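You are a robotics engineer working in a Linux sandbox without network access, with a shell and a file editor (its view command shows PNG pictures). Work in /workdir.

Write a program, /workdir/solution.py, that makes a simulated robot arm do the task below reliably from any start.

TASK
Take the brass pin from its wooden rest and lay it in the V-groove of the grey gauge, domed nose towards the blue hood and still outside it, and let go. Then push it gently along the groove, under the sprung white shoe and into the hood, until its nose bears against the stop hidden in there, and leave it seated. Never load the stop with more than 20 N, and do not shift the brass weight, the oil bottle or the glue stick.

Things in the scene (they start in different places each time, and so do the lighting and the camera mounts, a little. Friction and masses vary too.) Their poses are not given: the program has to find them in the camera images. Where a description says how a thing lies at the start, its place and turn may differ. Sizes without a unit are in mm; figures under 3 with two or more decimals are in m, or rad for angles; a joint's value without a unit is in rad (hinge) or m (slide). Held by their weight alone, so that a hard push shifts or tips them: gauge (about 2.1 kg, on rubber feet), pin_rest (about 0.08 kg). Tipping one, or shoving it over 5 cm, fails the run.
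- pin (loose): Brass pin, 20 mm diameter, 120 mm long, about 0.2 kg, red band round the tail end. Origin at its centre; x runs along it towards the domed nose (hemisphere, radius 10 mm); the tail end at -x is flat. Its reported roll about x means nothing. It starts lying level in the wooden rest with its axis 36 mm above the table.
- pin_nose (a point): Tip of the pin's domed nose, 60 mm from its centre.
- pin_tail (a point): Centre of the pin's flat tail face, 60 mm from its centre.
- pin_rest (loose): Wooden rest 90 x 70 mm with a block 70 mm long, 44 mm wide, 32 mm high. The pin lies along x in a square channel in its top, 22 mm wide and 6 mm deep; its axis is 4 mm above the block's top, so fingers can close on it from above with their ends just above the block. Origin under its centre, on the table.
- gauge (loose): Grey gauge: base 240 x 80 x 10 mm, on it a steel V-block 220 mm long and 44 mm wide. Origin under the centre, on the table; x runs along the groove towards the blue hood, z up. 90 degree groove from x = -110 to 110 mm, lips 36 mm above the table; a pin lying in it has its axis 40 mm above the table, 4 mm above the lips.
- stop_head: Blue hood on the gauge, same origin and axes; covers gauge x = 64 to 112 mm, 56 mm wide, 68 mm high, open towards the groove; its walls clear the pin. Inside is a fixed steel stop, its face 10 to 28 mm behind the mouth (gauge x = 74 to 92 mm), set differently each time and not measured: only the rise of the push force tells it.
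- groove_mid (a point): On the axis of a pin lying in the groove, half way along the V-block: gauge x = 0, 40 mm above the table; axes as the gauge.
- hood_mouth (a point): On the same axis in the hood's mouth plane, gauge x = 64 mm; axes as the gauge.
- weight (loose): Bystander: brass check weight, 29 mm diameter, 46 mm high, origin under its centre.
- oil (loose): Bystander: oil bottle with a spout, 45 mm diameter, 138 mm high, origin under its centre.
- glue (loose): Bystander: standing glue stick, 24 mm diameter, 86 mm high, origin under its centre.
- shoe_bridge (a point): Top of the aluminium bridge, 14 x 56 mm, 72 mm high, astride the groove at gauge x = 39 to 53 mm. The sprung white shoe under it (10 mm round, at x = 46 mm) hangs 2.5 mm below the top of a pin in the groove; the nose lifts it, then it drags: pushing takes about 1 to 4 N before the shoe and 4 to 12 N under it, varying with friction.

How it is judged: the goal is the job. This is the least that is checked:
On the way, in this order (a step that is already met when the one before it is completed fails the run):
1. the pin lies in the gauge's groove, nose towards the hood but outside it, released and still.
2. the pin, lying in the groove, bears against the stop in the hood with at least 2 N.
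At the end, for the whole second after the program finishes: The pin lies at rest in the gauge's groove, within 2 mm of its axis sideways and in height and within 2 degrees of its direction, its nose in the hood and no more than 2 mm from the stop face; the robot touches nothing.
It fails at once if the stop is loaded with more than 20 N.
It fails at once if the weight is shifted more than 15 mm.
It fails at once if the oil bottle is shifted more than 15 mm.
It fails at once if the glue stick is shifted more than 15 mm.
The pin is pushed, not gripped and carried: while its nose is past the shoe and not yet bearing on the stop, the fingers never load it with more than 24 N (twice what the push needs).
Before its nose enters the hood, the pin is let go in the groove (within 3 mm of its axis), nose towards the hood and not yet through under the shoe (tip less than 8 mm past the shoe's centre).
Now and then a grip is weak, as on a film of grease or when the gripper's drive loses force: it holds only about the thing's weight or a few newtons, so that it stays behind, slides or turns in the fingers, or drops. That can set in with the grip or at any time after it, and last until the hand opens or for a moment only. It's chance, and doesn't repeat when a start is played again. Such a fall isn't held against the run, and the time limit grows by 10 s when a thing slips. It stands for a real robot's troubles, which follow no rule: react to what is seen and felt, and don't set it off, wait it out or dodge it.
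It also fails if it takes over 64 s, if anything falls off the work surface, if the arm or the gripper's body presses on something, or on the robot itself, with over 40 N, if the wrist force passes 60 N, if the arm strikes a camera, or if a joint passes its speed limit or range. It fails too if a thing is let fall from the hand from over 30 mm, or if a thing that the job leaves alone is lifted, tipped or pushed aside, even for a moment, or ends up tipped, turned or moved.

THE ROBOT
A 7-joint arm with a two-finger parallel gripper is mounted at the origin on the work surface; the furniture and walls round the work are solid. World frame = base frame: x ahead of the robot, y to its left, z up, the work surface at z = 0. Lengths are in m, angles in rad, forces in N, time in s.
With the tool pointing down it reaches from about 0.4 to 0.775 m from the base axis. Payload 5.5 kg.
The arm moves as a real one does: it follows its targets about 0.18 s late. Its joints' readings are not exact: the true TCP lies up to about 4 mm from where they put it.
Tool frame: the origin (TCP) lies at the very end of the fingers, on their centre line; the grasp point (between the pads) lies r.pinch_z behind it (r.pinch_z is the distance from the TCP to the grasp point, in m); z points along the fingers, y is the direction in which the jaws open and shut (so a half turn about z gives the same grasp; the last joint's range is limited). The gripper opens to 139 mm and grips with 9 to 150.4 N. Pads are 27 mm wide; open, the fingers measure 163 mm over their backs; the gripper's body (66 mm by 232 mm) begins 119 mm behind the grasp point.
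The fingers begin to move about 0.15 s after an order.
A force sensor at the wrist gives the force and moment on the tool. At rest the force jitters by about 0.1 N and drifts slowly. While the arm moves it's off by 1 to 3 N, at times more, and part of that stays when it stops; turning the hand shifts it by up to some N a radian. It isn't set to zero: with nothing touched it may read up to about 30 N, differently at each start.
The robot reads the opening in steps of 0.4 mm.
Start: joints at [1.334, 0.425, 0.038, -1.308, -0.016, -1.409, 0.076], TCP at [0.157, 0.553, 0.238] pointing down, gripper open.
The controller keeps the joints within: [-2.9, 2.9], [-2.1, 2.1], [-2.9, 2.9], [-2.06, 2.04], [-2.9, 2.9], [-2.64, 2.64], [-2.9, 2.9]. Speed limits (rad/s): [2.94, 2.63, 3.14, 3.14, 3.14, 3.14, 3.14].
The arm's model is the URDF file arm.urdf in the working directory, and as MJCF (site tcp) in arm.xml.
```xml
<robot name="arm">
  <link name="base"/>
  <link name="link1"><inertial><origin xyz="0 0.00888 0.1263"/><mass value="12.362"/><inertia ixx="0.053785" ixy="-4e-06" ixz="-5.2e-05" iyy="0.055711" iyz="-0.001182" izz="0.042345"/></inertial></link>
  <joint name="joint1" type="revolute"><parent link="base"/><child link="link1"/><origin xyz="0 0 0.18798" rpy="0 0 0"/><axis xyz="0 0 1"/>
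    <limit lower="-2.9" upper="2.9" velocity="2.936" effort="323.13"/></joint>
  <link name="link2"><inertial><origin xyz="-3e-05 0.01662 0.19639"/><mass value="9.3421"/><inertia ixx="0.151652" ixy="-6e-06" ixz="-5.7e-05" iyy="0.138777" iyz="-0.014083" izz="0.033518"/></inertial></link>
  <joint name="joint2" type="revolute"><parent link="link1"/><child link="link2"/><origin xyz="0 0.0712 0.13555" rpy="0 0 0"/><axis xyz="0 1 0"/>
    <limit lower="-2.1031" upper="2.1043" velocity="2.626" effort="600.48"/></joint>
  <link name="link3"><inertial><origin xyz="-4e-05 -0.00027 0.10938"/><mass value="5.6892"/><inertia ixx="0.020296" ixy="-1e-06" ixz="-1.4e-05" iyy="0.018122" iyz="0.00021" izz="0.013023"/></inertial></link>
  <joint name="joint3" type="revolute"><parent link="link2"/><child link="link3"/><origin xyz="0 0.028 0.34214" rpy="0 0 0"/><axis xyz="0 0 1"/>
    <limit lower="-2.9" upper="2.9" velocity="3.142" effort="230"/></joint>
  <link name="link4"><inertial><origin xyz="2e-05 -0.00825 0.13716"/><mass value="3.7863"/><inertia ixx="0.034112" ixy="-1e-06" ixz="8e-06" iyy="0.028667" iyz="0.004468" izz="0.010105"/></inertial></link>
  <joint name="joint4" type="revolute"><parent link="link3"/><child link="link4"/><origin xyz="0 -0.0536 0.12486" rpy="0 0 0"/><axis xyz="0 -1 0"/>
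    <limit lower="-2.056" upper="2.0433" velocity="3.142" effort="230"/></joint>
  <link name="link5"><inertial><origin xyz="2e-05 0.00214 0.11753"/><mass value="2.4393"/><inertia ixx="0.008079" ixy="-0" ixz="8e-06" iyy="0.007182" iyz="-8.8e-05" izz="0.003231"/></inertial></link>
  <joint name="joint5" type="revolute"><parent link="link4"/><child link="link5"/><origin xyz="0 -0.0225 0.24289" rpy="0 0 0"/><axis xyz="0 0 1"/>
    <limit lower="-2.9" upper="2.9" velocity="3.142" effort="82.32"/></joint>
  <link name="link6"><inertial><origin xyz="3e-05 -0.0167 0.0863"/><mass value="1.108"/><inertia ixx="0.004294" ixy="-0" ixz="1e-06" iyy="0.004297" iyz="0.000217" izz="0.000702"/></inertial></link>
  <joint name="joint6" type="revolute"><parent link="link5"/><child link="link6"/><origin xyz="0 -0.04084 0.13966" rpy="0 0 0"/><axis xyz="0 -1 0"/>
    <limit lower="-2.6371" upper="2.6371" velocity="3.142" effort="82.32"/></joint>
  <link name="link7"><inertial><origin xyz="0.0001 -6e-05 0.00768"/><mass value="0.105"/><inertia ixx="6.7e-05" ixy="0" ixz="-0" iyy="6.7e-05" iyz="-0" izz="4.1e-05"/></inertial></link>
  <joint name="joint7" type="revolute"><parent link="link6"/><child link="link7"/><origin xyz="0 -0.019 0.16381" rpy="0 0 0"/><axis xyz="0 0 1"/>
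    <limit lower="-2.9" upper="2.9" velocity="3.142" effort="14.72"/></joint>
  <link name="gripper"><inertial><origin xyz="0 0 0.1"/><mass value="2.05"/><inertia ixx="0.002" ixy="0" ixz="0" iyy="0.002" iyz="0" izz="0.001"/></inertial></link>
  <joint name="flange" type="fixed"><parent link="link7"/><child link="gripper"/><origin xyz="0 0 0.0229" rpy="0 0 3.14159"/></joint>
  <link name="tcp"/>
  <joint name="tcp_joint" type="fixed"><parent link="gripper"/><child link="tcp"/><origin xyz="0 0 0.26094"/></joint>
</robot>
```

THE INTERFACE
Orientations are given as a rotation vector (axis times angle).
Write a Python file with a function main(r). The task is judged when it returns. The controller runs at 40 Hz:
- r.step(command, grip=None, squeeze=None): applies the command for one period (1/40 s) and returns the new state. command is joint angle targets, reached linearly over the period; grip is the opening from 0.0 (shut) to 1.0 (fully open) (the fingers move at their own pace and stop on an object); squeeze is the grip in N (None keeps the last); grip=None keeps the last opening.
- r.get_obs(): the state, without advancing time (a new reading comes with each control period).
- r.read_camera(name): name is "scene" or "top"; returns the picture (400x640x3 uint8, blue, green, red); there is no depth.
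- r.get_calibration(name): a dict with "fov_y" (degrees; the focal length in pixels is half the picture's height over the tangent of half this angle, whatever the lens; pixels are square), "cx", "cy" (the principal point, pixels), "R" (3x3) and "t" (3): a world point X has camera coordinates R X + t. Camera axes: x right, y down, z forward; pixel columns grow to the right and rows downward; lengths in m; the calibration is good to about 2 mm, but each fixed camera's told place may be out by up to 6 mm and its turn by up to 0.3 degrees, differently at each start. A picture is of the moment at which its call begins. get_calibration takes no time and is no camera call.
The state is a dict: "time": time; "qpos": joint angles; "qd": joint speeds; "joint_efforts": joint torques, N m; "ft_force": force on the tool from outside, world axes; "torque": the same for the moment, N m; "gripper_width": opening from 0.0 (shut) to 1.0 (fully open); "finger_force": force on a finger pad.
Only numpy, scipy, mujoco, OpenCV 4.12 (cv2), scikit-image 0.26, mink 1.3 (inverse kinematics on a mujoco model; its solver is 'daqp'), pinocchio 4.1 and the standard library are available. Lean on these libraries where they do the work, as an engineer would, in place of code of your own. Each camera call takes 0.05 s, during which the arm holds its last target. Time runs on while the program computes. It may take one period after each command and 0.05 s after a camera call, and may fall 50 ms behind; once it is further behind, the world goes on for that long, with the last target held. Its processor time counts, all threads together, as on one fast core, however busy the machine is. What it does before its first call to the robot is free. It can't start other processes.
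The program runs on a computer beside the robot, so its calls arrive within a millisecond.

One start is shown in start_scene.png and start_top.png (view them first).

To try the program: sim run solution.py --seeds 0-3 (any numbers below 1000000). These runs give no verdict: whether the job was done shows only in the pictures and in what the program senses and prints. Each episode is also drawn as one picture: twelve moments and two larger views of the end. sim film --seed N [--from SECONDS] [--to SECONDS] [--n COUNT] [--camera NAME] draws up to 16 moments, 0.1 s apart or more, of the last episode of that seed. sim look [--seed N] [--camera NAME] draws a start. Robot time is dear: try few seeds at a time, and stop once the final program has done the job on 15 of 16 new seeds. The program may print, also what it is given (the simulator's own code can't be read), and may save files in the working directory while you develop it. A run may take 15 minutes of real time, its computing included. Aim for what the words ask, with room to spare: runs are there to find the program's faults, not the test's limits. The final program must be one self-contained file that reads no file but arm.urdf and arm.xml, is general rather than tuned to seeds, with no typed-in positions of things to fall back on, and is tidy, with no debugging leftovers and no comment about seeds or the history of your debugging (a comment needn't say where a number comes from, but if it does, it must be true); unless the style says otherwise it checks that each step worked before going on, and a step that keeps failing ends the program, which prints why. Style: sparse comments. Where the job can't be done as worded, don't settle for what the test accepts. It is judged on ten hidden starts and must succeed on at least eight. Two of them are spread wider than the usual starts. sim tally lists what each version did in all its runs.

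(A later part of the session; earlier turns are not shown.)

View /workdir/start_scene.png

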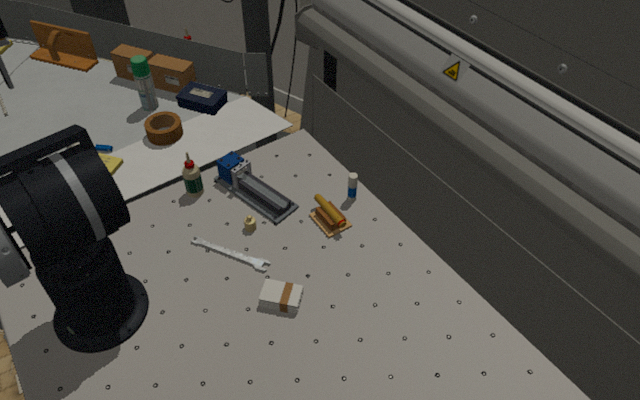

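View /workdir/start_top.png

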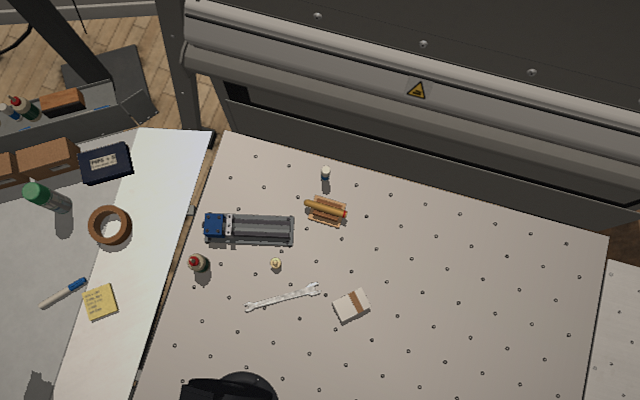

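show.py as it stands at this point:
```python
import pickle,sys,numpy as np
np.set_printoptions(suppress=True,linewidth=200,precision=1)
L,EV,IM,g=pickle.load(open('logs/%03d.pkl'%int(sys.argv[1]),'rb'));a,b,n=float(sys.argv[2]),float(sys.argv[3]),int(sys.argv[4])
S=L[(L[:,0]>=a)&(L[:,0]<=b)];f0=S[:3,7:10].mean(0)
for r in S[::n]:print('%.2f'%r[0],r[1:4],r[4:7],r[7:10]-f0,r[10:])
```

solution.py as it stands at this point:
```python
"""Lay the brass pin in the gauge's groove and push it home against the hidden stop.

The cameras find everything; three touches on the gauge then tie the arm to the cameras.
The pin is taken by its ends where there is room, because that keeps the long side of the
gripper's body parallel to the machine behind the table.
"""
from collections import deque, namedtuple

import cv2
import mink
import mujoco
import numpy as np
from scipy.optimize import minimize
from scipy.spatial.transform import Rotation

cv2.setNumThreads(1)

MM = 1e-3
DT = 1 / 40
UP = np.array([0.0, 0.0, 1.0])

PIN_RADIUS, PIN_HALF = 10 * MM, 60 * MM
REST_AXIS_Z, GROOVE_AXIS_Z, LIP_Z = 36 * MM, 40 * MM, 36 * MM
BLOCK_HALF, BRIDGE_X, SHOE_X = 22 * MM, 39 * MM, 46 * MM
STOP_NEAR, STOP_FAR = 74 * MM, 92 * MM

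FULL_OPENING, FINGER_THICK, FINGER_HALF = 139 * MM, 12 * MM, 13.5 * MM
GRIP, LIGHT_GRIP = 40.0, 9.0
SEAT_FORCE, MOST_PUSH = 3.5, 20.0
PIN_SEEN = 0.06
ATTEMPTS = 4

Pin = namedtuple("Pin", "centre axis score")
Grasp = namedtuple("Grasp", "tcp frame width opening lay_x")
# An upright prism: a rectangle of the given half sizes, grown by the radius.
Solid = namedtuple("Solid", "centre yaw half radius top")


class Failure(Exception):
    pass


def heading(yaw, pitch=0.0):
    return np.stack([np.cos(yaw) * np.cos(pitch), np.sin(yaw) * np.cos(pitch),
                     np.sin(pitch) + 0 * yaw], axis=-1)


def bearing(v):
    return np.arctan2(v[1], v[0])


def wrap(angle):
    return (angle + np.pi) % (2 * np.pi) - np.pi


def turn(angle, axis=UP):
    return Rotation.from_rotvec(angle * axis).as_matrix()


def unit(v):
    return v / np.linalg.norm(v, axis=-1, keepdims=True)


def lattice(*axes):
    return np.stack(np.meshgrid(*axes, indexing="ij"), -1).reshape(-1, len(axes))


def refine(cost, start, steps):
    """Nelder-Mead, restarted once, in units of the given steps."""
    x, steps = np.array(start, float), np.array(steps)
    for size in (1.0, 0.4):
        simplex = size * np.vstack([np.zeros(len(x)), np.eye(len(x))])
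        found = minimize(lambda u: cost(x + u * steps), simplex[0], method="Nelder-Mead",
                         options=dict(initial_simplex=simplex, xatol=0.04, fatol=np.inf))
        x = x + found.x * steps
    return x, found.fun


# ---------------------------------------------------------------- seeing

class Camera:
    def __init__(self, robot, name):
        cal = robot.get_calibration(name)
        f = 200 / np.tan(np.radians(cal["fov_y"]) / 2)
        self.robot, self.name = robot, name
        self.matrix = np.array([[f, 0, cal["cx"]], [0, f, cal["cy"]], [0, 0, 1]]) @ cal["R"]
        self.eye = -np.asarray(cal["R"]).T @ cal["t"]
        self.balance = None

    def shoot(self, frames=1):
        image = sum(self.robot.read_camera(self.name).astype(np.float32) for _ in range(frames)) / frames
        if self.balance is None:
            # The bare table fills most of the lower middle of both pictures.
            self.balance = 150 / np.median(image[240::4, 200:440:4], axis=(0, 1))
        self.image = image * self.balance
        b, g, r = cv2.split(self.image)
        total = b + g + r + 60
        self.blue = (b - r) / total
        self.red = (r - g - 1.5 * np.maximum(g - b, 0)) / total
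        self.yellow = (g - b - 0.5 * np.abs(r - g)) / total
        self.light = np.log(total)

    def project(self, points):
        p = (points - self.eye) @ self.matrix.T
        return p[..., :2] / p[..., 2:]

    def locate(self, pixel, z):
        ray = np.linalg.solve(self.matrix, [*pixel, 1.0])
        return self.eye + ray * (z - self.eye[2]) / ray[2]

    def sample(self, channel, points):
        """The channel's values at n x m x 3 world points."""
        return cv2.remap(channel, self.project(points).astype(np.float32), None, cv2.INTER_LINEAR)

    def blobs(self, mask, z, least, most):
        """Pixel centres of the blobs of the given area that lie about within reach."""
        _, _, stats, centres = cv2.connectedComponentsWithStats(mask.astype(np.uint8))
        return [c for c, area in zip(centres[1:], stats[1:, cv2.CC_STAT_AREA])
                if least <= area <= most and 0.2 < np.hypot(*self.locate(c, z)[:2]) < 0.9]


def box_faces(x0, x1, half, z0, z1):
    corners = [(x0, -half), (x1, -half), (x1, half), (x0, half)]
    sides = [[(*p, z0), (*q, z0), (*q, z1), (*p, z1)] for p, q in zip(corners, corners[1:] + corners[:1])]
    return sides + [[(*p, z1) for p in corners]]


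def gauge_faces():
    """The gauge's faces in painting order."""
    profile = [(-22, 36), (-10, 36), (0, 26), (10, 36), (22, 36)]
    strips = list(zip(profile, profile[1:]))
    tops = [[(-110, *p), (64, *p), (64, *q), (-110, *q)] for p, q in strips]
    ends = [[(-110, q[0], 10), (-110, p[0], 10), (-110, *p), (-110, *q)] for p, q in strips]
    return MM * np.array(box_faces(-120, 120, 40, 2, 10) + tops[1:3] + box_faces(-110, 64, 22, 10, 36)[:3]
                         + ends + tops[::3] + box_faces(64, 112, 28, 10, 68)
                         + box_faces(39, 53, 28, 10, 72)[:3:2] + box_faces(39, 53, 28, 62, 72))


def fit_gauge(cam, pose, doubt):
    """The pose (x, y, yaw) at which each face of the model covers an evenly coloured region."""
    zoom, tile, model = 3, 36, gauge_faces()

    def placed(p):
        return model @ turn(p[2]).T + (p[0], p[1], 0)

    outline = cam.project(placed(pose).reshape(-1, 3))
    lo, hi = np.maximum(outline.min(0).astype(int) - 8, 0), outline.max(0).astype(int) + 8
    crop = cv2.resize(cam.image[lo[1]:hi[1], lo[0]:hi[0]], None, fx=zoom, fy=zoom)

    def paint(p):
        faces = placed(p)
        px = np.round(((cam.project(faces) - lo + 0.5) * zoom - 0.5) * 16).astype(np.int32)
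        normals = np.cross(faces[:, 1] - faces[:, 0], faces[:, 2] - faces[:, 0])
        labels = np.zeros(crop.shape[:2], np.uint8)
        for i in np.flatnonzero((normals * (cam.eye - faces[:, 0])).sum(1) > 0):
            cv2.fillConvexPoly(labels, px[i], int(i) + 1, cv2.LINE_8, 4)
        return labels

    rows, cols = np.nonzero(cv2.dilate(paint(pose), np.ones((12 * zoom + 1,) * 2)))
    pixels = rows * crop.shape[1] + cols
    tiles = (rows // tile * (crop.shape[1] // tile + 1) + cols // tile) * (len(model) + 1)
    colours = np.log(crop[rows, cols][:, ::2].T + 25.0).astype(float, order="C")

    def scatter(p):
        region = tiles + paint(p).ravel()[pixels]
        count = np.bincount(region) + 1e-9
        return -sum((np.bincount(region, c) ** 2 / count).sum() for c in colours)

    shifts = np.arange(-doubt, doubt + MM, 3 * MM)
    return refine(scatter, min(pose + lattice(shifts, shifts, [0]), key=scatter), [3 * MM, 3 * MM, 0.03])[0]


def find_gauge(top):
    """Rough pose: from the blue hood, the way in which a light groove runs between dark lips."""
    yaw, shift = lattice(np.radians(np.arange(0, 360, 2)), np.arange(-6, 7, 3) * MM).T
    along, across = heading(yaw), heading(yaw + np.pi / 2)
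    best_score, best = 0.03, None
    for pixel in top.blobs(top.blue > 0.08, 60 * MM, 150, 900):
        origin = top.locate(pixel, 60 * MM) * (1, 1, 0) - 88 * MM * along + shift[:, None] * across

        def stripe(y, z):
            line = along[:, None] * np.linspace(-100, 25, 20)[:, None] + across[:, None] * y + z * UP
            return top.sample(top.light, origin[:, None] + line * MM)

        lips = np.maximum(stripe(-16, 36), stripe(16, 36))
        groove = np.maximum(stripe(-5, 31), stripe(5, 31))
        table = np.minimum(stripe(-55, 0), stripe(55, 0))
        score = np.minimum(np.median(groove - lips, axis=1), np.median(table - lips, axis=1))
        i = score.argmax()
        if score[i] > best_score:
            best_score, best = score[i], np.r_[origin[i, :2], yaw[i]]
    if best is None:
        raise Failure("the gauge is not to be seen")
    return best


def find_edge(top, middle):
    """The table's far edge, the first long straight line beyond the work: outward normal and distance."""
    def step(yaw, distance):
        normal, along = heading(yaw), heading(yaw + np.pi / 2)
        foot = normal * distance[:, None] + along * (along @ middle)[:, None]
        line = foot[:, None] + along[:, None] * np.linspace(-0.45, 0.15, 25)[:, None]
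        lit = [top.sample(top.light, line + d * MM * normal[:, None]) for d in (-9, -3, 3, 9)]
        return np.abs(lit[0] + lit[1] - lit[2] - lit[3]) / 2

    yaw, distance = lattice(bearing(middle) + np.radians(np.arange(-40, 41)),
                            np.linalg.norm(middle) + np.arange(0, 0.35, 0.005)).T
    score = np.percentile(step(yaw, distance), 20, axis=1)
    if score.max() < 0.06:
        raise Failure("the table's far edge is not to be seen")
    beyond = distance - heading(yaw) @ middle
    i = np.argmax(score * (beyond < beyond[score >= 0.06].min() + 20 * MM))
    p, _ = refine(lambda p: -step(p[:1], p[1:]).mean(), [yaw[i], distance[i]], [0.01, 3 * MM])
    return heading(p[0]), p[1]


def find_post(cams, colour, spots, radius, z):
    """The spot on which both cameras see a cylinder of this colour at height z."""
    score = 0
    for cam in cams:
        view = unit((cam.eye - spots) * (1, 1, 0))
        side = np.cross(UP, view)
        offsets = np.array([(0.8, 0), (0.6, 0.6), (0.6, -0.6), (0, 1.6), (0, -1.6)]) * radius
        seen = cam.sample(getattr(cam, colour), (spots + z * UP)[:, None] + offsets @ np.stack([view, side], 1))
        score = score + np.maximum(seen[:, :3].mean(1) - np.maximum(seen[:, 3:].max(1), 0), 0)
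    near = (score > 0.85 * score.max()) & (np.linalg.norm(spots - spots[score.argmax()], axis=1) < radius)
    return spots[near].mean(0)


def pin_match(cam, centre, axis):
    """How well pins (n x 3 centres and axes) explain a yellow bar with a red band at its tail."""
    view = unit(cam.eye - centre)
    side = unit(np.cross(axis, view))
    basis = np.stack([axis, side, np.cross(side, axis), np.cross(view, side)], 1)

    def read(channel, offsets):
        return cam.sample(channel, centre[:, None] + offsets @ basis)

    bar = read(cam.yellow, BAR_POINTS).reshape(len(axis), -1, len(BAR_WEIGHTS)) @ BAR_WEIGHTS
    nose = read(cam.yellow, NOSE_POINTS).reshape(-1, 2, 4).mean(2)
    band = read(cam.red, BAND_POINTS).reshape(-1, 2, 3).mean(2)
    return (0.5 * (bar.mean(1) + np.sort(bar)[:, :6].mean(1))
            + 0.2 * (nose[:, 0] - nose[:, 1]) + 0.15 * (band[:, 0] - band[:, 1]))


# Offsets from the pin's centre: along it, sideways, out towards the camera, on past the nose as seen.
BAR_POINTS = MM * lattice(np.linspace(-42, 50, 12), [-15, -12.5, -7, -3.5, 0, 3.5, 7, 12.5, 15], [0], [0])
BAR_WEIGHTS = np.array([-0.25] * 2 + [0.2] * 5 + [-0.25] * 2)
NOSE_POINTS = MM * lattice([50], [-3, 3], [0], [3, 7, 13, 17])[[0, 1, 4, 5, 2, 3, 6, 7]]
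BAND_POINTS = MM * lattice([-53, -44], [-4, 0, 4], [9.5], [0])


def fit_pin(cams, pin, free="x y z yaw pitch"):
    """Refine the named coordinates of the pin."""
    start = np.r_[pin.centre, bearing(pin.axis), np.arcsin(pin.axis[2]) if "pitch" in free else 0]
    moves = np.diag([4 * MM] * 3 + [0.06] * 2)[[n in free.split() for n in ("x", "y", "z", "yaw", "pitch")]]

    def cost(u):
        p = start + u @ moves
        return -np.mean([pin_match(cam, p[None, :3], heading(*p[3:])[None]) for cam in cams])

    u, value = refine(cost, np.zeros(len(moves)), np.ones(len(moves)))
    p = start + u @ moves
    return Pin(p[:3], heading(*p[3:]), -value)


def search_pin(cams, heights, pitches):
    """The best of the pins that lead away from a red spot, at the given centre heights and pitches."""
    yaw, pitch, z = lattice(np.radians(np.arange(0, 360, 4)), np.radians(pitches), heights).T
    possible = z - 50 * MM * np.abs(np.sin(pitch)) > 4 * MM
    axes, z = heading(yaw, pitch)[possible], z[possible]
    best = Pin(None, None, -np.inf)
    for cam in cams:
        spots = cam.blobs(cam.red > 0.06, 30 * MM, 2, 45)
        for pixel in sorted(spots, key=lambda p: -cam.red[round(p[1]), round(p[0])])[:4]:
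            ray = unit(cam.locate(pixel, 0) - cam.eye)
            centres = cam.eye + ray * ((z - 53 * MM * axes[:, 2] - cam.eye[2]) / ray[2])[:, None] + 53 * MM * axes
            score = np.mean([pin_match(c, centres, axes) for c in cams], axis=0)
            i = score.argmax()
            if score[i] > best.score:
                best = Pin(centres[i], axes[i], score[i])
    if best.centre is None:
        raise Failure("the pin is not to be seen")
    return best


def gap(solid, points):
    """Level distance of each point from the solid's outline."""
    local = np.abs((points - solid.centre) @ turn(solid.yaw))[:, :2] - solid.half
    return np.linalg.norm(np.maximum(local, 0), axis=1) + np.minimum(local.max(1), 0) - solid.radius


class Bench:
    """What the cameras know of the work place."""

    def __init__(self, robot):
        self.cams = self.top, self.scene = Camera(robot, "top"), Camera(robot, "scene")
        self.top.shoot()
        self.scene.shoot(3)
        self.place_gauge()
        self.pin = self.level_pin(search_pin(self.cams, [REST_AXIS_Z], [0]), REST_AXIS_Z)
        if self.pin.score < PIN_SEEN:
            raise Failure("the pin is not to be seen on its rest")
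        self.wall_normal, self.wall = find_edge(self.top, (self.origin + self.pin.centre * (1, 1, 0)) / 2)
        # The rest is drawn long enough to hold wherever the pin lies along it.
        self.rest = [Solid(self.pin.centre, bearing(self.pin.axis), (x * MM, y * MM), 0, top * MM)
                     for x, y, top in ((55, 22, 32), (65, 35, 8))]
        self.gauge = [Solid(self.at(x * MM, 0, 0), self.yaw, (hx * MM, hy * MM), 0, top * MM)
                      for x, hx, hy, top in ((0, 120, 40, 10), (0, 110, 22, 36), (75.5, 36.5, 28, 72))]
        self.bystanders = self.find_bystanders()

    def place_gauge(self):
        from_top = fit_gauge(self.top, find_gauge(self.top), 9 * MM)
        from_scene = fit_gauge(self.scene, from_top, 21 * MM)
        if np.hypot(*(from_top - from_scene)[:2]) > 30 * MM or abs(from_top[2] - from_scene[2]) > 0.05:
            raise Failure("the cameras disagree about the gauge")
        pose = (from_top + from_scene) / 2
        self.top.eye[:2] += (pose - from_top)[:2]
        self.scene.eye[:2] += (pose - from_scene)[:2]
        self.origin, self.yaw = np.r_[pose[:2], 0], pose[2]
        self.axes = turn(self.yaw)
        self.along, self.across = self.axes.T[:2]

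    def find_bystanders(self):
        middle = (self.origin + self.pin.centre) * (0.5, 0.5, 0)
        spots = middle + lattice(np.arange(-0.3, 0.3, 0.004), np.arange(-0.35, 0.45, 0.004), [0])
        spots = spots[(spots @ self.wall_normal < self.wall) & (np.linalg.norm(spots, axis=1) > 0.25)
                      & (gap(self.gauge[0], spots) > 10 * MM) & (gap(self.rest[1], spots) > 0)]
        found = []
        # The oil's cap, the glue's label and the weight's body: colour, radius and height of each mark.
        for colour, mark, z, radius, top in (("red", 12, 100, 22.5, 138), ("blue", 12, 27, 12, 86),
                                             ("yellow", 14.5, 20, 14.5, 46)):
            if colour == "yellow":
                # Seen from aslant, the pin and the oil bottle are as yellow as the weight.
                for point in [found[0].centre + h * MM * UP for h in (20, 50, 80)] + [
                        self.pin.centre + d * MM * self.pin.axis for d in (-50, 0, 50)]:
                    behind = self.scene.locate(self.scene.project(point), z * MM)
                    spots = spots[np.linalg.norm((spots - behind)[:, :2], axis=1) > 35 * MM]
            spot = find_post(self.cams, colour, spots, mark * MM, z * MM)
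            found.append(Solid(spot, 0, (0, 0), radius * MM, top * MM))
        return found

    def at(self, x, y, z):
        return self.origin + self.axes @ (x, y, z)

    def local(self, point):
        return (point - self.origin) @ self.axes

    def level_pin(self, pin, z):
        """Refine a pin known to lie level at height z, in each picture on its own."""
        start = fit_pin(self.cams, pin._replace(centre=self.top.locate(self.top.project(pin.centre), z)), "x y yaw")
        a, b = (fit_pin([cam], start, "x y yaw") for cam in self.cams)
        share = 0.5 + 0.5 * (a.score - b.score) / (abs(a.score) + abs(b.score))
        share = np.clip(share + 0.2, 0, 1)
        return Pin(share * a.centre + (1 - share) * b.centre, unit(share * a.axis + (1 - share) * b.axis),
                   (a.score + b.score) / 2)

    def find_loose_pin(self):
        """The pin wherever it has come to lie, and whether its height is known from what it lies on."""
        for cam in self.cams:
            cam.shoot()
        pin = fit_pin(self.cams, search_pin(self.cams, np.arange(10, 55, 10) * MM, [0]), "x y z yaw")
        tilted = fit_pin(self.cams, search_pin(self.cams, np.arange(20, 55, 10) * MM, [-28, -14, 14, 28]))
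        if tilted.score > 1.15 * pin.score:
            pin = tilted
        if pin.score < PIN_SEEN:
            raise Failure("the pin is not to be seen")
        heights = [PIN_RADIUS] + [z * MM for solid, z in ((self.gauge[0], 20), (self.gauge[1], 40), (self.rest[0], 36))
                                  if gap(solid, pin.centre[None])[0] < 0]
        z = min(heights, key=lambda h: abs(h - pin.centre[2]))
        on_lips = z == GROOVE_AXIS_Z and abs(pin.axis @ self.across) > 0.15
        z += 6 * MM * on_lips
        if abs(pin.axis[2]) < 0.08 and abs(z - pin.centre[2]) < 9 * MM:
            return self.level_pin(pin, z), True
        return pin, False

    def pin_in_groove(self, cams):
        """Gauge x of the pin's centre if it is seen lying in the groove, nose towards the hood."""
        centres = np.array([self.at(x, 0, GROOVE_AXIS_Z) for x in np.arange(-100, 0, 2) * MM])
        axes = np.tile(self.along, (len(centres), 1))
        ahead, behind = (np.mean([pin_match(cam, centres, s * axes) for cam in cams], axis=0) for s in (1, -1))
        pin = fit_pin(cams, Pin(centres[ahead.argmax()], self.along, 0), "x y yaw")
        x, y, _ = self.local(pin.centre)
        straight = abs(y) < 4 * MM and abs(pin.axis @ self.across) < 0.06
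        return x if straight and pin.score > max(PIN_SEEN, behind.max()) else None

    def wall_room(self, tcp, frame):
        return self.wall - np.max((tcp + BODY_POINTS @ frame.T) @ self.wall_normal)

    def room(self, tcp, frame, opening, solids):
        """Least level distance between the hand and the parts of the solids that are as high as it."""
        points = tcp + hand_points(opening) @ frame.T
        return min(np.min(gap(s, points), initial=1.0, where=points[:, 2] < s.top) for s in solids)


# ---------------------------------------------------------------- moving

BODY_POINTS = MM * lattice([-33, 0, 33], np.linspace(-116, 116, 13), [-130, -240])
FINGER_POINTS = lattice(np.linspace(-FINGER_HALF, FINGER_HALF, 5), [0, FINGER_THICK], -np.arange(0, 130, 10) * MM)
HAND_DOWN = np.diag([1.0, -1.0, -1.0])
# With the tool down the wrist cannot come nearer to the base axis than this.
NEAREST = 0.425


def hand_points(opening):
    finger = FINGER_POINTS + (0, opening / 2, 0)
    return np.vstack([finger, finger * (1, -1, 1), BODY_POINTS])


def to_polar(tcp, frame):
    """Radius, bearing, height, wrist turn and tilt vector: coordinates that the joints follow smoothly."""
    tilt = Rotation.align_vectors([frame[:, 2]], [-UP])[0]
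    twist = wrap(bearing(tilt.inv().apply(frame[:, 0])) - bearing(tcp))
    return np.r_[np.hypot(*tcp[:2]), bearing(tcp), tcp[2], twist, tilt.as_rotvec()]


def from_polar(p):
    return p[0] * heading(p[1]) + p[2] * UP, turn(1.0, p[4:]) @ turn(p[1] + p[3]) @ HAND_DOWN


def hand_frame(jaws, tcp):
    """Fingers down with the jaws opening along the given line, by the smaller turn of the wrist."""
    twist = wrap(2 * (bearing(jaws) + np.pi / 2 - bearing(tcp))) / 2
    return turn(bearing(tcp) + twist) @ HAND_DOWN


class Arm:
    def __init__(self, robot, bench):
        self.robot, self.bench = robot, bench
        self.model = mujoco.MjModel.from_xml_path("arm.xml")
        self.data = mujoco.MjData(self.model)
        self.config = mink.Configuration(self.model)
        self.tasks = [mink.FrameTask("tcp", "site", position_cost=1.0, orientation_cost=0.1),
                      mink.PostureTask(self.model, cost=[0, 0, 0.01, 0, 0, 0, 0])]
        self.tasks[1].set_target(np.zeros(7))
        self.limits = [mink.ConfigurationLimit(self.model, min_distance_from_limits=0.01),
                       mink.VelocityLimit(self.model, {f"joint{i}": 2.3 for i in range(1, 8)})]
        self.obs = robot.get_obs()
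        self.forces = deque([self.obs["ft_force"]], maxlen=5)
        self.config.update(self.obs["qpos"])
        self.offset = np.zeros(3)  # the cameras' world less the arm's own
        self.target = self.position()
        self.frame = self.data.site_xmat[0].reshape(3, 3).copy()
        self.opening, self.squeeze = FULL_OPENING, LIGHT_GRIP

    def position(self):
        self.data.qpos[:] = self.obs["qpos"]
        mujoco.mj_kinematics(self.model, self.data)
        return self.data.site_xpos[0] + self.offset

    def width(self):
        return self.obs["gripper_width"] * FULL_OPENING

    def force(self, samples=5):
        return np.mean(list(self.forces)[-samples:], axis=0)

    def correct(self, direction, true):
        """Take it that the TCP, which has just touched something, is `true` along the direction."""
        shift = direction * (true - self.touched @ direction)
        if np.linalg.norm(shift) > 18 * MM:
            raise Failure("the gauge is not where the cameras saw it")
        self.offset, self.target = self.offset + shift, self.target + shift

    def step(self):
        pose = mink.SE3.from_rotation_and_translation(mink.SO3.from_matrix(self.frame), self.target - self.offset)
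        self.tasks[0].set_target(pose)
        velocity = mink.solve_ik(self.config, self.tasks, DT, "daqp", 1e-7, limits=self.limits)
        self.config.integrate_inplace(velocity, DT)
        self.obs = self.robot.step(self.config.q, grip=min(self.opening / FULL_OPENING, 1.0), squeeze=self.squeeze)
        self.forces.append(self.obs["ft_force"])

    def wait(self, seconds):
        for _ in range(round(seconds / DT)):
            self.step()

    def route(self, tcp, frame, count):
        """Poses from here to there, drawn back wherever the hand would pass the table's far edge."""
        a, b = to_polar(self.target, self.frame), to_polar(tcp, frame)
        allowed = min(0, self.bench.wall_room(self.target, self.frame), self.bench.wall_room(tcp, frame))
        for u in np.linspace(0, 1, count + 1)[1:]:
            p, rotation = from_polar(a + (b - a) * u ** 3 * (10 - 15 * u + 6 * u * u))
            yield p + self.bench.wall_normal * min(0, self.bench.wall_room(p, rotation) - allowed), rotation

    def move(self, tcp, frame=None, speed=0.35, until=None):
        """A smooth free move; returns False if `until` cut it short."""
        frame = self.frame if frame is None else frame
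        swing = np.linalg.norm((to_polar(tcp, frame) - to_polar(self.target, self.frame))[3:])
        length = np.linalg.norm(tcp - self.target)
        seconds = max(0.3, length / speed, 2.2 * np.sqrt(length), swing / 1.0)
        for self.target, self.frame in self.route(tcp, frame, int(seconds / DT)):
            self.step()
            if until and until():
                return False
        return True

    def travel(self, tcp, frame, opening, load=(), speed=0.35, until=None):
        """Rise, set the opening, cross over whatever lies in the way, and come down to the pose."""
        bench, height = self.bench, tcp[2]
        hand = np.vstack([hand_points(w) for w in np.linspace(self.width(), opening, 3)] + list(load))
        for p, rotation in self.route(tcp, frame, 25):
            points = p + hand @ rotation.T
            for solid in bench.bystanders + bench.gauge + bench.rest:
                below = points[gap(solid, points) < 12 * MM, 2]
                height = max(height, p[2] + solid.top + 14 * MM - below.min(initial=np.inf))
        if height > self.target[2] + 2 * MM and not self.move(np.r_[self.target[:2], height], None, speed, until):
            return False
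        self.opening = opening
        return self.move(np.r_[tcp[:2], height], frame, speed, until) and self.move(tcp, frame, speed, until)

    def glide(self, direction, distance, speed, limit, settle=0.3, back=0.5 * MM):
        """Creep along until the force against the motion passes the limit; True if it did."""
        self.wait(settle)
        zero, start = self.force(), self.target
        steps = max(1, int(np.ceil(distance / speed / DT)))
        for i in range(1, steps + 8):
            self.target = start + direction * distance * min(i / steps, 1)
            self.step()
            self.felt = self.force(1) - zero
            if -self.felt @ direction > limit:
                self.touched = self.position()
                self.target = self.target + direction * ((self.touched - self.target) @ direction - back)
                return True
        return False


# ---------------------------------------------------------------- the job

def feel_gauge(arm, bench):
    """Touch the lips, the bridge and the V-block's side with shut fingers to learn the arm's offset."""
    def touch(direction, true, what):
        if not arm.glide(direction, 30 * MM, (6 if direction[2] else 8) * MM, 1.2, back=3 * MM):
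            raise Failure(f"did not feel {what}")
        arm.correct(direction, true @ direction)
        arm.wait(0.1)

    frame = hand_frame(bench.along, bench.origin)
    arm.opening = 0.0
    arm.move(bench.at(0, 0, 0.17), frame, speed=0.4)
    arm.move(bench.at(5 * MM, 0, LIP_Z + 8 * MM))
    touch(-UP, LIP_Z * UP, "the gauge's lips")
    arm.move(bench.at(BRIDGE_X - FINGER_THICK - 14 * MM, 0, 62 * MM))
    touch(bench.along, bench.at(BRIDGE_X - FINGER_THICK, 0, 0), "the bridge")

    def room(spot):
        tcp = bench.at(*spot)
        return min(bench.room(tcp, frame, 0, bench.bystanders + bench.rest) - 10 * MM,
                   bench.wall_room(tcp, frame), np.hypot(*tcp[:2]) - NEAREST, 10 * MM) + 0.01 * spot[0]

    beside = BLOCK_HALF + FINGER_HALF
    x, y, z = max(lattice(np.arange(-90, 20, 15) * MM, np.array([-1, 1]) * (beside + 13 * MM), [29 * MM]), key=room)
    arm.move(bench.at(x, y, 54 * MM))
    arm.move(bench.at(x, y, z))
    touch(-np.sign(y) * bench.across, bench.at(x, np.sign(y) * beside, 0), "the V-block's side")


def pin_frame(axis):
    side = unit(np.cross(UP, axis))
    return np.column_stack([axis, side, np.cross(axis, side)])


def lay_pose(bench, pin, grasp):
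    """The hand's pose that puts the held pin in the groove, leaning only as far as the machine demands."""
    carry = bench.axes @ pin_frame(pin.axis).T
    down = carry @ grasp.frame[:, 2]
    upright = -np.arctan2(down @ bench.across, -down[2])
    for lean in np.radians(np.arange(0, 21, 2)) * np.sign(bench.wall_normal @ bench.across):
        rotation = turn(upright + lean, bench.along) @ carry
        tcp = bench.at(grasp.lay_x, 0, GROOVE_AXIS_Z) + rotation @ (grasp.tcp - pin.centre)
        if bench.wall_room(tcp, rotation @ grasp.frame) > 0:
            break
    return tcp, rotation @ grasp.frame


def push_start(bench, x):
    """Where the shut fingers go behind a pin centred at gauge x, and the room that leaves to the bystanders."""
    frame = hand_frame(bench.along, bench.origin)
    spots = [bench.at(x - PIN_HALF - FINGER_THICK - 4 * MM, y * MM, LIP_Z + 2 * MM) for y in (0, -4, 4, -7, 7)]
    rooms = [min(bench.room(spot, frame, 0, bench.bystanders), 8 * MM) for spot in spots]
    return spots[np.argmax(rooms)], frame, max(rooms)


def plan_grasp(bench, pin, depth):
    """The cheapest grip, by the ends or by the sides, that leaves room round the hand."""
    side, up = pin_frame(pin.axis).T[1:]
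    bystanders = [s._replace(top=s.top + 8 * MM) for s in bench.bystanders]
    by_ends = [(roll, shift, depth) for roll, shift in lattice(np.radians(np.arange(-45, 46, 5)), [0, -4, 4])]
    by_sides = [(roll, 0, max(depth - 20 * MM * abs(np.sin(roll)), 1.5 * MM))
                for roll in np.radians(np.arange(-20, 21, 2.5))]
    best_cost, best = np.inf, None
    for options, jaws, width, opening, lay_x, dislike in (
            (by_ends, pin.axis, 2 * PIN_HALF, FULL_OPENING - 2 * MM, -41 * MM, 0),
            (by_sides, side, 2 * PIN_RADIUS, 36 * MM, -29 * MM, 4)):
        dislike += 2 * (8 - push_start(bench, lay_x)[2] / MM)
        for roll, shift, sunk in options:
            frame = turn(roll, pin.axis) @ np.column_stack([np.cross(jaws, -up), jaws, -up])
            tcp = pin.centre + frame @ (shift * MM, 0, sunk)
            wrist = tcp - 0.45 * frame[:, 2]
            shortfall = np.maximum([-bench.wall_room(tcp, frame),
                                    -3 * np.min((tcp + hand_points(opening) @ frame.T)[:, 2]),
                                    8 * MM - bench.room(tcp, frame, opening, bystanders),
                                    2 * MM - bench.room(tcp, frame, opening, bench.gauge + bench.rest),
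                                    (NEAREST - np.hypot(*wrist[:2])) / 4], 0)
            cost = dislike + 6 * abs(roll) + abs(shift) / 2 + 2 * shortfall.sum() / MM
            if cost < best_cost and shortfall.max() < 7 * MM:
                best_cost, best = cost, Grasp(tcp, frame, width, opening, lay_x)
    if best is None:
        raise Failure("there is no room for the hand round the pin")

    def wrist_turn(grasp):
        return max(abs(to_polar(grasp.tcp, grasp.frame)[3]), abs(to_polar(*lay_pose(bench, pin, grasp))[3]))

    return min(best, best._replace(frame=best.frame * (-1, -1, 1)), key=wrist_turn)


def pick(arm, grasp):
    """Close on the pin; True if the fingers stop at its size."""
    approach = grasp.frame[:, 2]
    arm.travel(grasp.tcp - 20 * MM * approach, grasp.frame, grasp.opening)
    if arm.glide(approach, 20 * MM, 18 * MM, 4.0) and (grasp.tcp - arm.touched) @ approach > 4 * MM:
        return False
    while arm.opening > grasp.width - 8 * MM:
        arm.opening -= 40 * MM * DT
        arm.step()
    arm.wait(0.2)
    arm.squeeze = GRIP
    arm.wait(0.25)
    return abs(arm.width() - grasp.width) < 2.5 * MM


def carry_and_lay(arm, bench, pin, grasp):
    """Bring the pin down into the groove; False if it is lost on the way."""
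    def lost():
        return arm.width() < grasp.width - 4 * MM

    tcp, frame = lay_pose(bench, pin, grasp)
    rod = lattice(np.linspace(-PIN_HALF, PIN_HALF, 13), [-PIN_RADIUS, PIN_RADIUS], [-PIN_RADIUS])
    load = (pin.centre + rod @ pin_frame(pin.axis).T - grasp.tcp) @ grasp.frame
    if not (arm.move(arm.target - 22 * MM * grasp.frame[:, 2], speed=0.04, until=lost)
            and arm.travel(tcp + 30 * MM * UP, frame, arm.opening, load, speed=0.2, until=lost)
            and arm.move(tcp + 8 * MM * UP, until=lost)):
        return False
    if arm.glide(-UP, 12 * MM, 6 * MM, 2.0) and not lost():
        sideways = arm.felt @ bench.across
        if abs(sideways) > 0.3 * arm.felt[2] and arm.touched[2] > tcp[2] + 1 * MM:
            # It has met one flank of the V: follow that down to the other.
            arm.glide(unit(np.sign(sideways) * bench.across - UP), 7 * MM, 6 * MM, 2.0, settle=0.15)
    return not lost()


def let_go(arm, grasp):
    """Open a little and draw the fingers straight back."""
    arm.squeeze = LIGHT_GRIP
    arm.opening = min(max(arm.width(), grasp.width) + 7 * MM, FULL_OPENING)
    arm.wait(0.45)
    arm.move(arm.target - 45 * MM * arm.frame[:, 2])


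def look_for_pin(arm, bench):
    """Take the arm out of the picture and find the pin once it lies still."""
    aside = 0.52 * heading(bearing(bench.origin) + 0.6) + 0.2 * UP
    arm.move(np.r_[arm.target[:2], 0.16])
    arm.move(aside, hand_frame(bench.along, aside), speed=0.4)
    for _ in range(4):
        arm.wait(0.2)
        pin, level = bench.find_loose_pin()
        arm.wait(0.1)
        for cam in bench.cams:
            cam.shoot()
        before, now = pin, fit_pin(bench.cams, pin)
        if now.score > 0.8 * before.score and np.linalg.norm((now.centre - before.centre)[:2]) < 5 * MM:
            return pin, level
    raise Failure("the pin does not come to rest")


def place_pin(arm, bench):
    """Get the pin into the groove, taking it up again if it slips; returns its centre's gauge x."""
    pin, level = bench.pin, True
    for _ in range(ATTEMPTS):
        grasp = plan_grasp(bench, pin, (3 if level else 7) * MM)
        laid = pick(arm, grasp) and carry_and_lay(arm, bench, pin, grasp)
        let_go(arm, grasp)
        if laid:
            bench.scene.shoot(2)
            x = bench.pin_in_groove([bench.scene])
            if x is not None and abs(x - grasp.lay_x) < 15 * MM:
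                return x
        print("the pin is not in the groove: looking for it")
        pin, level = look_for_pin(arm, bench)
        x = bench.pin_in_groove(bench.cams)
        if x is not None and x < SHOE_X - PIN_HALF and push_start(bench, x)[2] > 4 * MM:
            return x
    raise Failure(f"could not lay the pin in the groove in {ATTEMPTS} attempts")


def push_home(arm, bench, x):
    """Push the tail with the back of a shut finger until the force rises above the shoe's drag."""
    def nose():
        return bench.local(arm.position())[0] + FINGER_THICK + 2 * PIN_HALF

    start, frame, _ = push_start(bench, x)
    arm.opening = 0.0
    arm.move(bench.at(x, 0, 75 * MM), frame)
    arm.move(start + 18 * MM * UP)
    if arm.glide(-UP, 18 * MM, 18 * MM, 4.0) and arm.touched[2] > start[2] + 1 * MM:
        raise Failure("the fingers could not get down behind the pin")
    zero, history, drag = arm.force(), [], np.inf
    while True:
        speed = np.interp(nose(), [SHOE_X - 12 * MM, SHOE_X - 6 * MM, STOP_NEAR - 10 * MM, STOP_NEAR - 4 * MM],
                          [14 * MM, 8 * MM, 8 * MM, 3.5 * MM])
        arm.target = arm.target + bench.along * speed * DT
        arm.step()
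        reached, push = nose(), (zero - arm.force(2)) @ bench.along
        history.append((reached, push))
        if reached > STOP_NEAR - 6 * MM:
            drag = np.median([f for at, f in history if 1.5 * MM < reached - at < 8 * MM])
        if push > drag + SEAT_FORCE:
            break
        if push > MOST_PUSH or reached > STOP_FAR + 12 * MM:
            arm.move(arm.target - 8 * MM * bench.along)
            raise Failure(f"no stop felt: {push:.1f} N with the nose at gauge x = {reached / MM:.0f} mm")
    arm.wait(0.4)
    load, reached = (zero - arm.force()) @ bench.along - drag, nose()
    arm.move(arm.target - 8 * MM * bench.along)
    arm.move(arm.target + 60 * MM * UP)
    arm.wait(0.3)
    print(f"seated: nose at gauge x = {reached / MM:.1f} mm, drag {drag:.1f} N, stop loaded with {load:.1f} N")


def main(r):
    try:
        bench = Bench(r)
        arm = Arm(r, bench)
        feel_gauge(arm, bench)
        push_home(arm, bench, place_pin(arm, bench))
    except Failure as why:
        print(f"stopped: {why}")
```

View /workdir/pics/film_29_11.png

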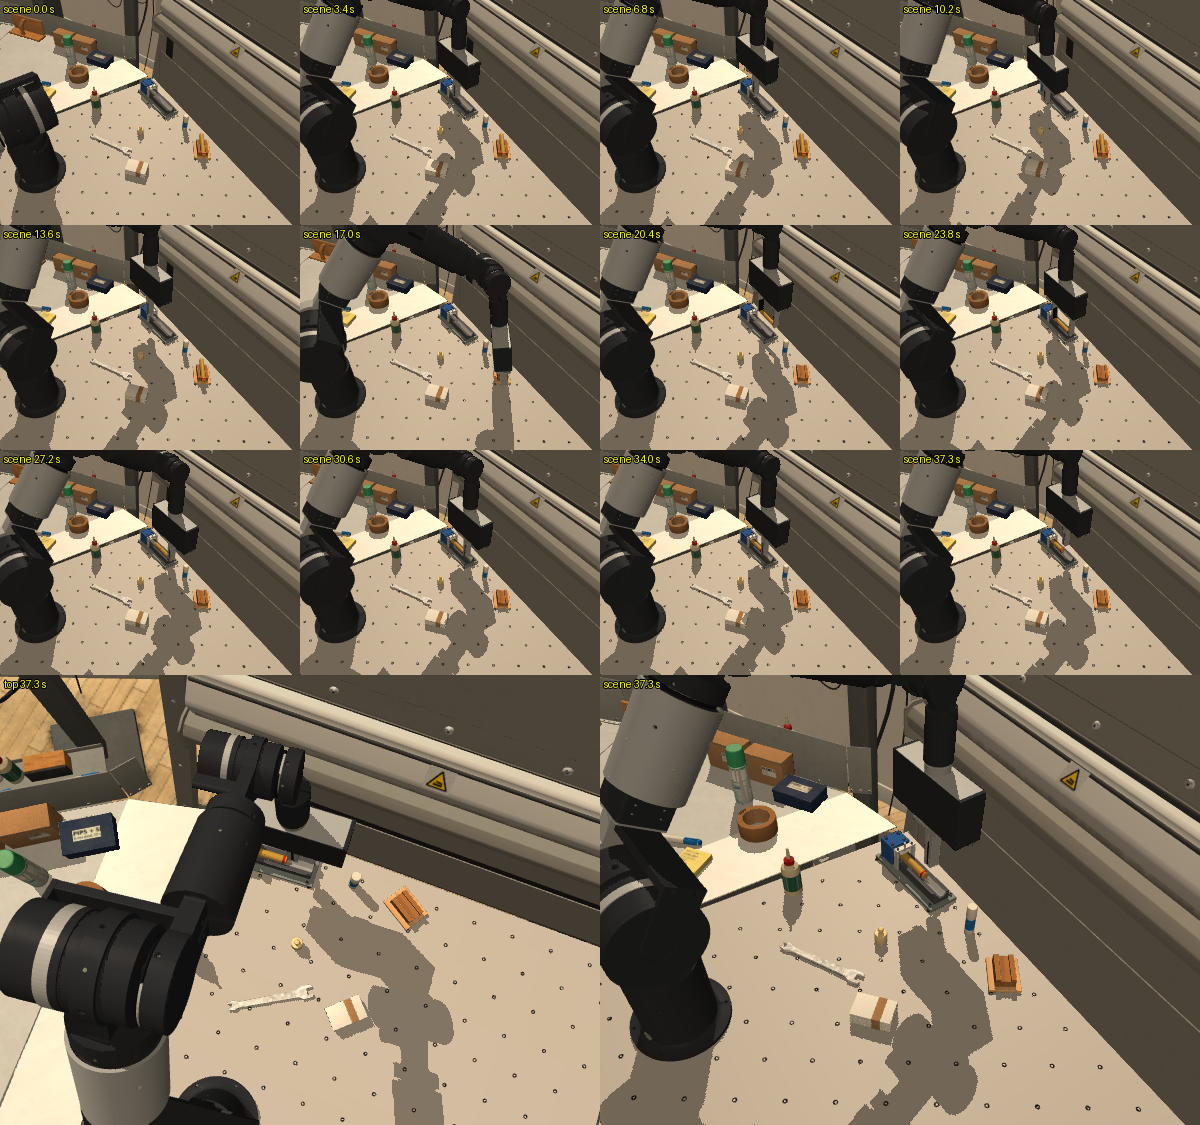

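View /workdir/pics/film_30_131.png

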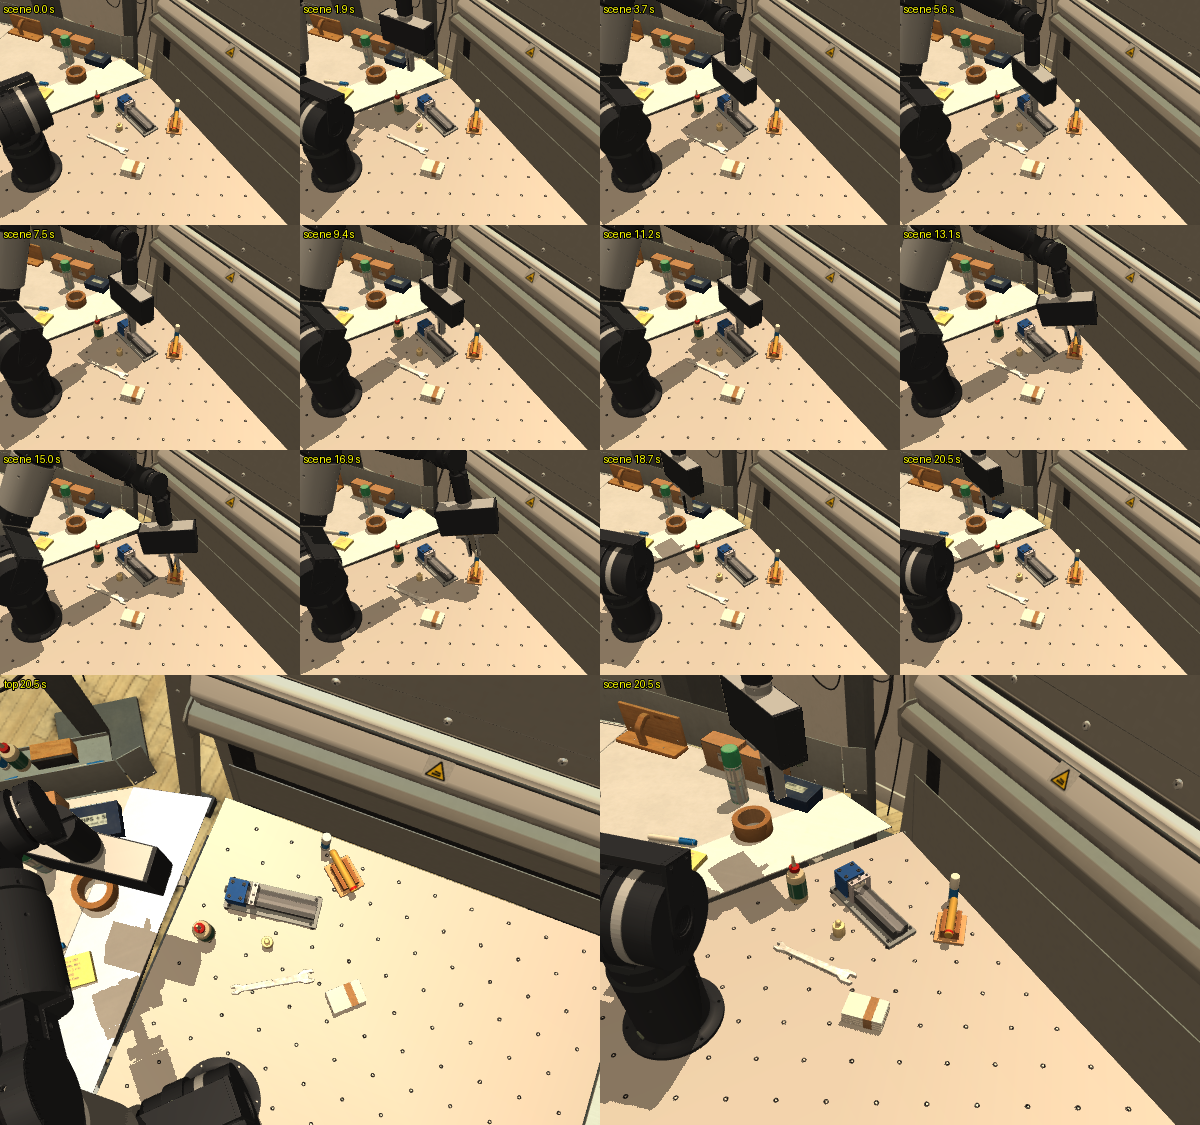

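```bash
cd /workdir; cat > ana.py <<'E'
import pickle,sys,numpy as np
for k in map(int,sys.argv[1:]):
    L,EV,IM,g=pickle.load(open('logs/%03d.pkl'%k,'rb'))
    e=[e for e in EV if e[0]=='push_home']
    if not e: continue
    S=L[(L[:,0]>e[0][1]+2)&(L[:,6]<39)];i=np.flatnonzero(S[:,12]>.1)[0];free=np.median(S[i:i+30,12]);j=np.flatnonzero(S[:,12]>free+.5);j=j[j>i+15][0]
    f=S[:,7:10]-S[:5,7:10].mean(0)
    print(k,'start %.1f touch %.1f shoe nose %.1f'%(S[0,4],S[i,4],S[j,4]+132),'peak F',np.abs(f).max(0).round(1),'min z %.1f'%S[:,6].min())
E
python ana.py 1 2 4
python - <<'E'
s=open('solution.py').read()
def rep(a,b):
    global s
    assert a in s,a
    s=s.replace(a,b)
def between(a,b,new):
    global s
    i=s.index(a);j=s.index(b,i);s=s[:i]+new+s[j:]
between("def plan_grasp","    def wrist_turn",'''def grasps(pin, depth):
    """Grips by the ends and by the sides, with a cost for each; the tips end `depth` below the pin's axis."""
    axis, side, up = pin_frame(pin.axis).T
    for roll, shift, play in lattice(np.radians(np.arange(-45, 46, 5)), [0, -4, 4], [17, 11]):
        frame = turn(roll, axis) @ np.column_stack([side, axis, -up])
        tcp = pin.centre + frame @ (shift * MM, 0, depth)
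        yield (Grasp(tcp, frame, 2 * PIN_HALF, 2 * PIN_HALF + play * MM, -41 * MM),
               6 * abs(roll) + abs(shift) / 2 + (17 - play) / 3)
    if pin.centre[2] < 15 * MM:
        depth = 8 * MM
    for roll, pitch, shift in lattice(np.radians(np.arange(-15, 16, 3)), np.radians(np.arange(-20, 21, 5)), [0, -10, 10]):
        sunk = depth - (PIN_RADIUS + FINGER_THICK) * abs(np.sin(roll))
        if sunk >= 1.8 * MM:
            frame = turn(roll, axis) @ turn(pitch, side) @ np.column_stack([-axis, side, -up])
            tcp = pin.centre + shift * MM * axis + frame[:, 2] * (sunk - FINGER_HALF * abs(np.sin(pitch)))
            yield (Grasp(tcp, frame, 2 * PIN_RADIUS, 36 * MM, -29 * MM),
                   4 + 30 * abs(roll) + 10 * abs(pitch) + abs(shift) / 5)


def plan_grasp(bench, pin, depth):
    """The cheapest grip that leaves room round the hand, here and behind the laid pin."""
    bystanders = [s._replace(top=s.top + 8 * MM) for s in bench.bystanders]
    options = list(grasps(pin, depth))
    cramped = {x: 8 * MM - push_start(bench, x)[2] for x in {grasp.lay_x for grasp, _ in options}}
    best_cost, best = np.inf, None
    for grasp, cost in sorted(options, key=lambda option: option[1]):
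        if cost > best_cost:
            break
        tcp, frame, opening = grasp.tcp, grasp.frame, grasp.opening
        wrist = tcp - 0.45 * frame[:, 2]
        shortfall = np.maximum([-bench.wall_room(tcp, frame),
                                -3 * np.min((tcp + hand_points(opening) @ frame.T)[:, 2]),
                                8 * MM - bench.room(tcp, frame, opening, bystanders),
                                2 * MM - bench.room(tcp, frame, opening, bench.gauge + bench.rest),
                                (NEAREST - np.hypot(*wrist[:2])) / 4], 0)
        cost += 2 * (shortfall.sum() + cramped[grasp.lay_x]) / MM
        if cost < best_cost and shortfall.max() < 7 * MM:
            best_cost, best = cost, grasp
    if best is None:
        raise Failure("there is no room for the hand round the pin")

''')
rep("arm.glide(approach, 20 * MM, 18 * MM, 4.0)","arm.glide(approach, 20 * MM, 13 * MM, 3.0)")
rep("arm.glide(-UP, 18 * MM, 18 * MM, 4.0)","arm.glide(-UP, 18 * MM, 15 * MM, 3.0)")
open('solution.py','w').write(s)
E
python t1.py 2>/dev/null| cut -d' ' -f1,10- ; python -c "
from solution import *
for g,c in list(grasps(Pin(np.zeros(3)+.03,heading(.3),0),.003))[::60]: print(np.linalg.det(g.frame))"
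```

```text
1 start -116.3 touch -113.0 shoe nose 48.3 peak F [9.5 2.5 1.8] min z 37.2
2 start -113.1 touch -113.0 shoe nose 48.5 peak F [7.9 1.4 1.6] min z 37.3
4 start -115.9 touch -112.8 shoe nose 48.3 peak F [10.1  3.8  3.1] min z 36.9
0 0.1 w 120 tilt 0 shift 0 wall 13 by 36 | lay tilt 0 wall 85 by 35 tw -0.1 0.0 glue [-169.  -40.] t 0.35 0.03
1 -0.9] 0.8 w 120 tilt 0 shift 0 wall 69 by 45 | lay tilt 0 wall 70 by 90 tw -0.1 0.4 glue [-233.  -13.] t 0.35 0.03
2 1.7 w 120 tilt 0 shift 0 wall 117 by 82 | lay tilt 0 wall 50 by 18 tw -0.2 -0.1 glue [-161.  -12.] t 0.34 0.03
3 0.6 w 120 tilt 0 shift 0 wall 53 by 78 | lay tilt 0 wall 120 by 137 tw -0.3 0.2 glue [-273.  -70.] t 0.37 0.03
4 1.5] 0.6 w 120 tilt 0 shift 0 wall 144 by 119 | lay tilt 0 wall 72 by 100 tw 0.2 0.1 glue [-242.  -29.] t 0.33 0.03
5 0.5] 0.1 w 120 tilt 15 shift -0 wall 2 by 133 | lay tilt 0 wall 36 by 48 tw -0.7 0.1 glue [-189.  -28.] t 0.34 0.03
6 -1.0 w 120 tilt 0 shift 0 wall 105 by 68 | lay tilt 0 wall 96 by 106 tw 0.2 0.2 glue [-240.  -58.] t 0.35 0.03
7 -0.6] -0.3 w 120 tilt 0 shift 0 wall 6 by 67 | lay tilt 0 wall 189 by 161 tw -0.2 0.2 glue [-105. -198.] t 0.37 0.03
8 0.5 w 120 tilt 10 shift 0 wall 4 by 116 | lay tilt 0 wall 148 by 129 tw -0.9 0.5 glue [-349.   20.] t 0.35 0.03
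9 1.9 w 120 tilt 0 shift 0 wall 77 by 124 | lay tilt 0 wall 93 by 69 tw -0.6 0.6 glue [-93. -93.] t 0.36 0.03
10 0.7 w 120 tilt 0 shift 0 wall 150 by 115 | lay tilt 0 wall 50 by 27 tw -0.2 0.1 glue [-169.  -22.] t 0.35 0.03
11 ] -0.4 w 120 tilt 10 shift 0 wall 6 by 50 | lay tilt 0 wall 40 by 72 tw -0.2 -0.0 glue [-215.   -0.] t 0.32 0.04
12 0.0 w 120 tilt 0 shift 0 wall 106 by 91 | lay tilt 0 wall 19 by 32 tw -0.5 0.3 glue [-175.    2.] t 0.35 0.03
13 -0.3 w 120 tilt 0 shift 0 wall 3 by 62 | lay tilt 0 wall 175 by 62 tw -0.3 0.2 glue [-94. -86.] t 0.38 0.03
14 -1.2 w 120 tilt nan shift 0 wall 90 by 31 | lay tilt 0 wall 97 by 70 tw -0.7 0.3 glue [-213.  -18.] t 0.39 0.03
15 0.3 w 120 tilt nan shift 0 wall 23 by 10 | lay tilt 0 wall 136 by 88 tw -0.2 0.4 glue [-103. -117.] t 0.36 0.03
16 0.4 w 120 tilt nan shift 0 wall 13 by 82 | lay tilt 0 wall 166 by 67 tw -0.2 0.0 glue [-210.   11.] t 0.35 0.03
17 -0.1 w 20 tilt 20 shift 0 wall 5 by 67 | lay tilt 20 wall 85 by 117 tw 1.0 1.7 glue [ -88. -180.] t 0.34 0.09
18 -0.7 w 120 tilt nan shift 0 wall 38 by 88 | lay tilt 0 wall 164 by 87 tw 0.4 0.1 glue [-130. -163.] t 0.37 0.03
19 -1.6] 0.0 w 120 tilt 5 shift 0 wall 5 by 100 | lay tilt 0 wall 112 by 55 tw -0.1 0.5 glue [-166.  -70.] t 0.37 0.03
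20 -0.6] 2.1 w 120 tilt 0 shift 0 wall 9 by 18 | lay tilt 0 wall 64 by -2 tw -0.3 0.3 glue [-138.  -21.] t 0.38 0.07
21 0.3 w 120 tilt 0 shift 0 wall 25 by 22 | lay tilt 0 wall 63 by 169 tw -0.1 0.0 glue [-324.   11.] t 0.34 0.03
22 -0.9] 1.4 w 120 tilt 0 shift 0 wall 31 by 10 | lay tilt 0 wall 225 by 79 tw -0.1 0.2 glue [-150. -224.] t 0.36 0.03
23 1.0 w 120 tilt 10 shift -0 wall 7 by 95 | lay tilt 0 wall 117 by 93 tw -0.3 0.5 glue [ -68. -111.] t 0.39 0.04
0.9999999999999997
1.0000000000000002
0.9999999999999998
0.9999999999999997
```

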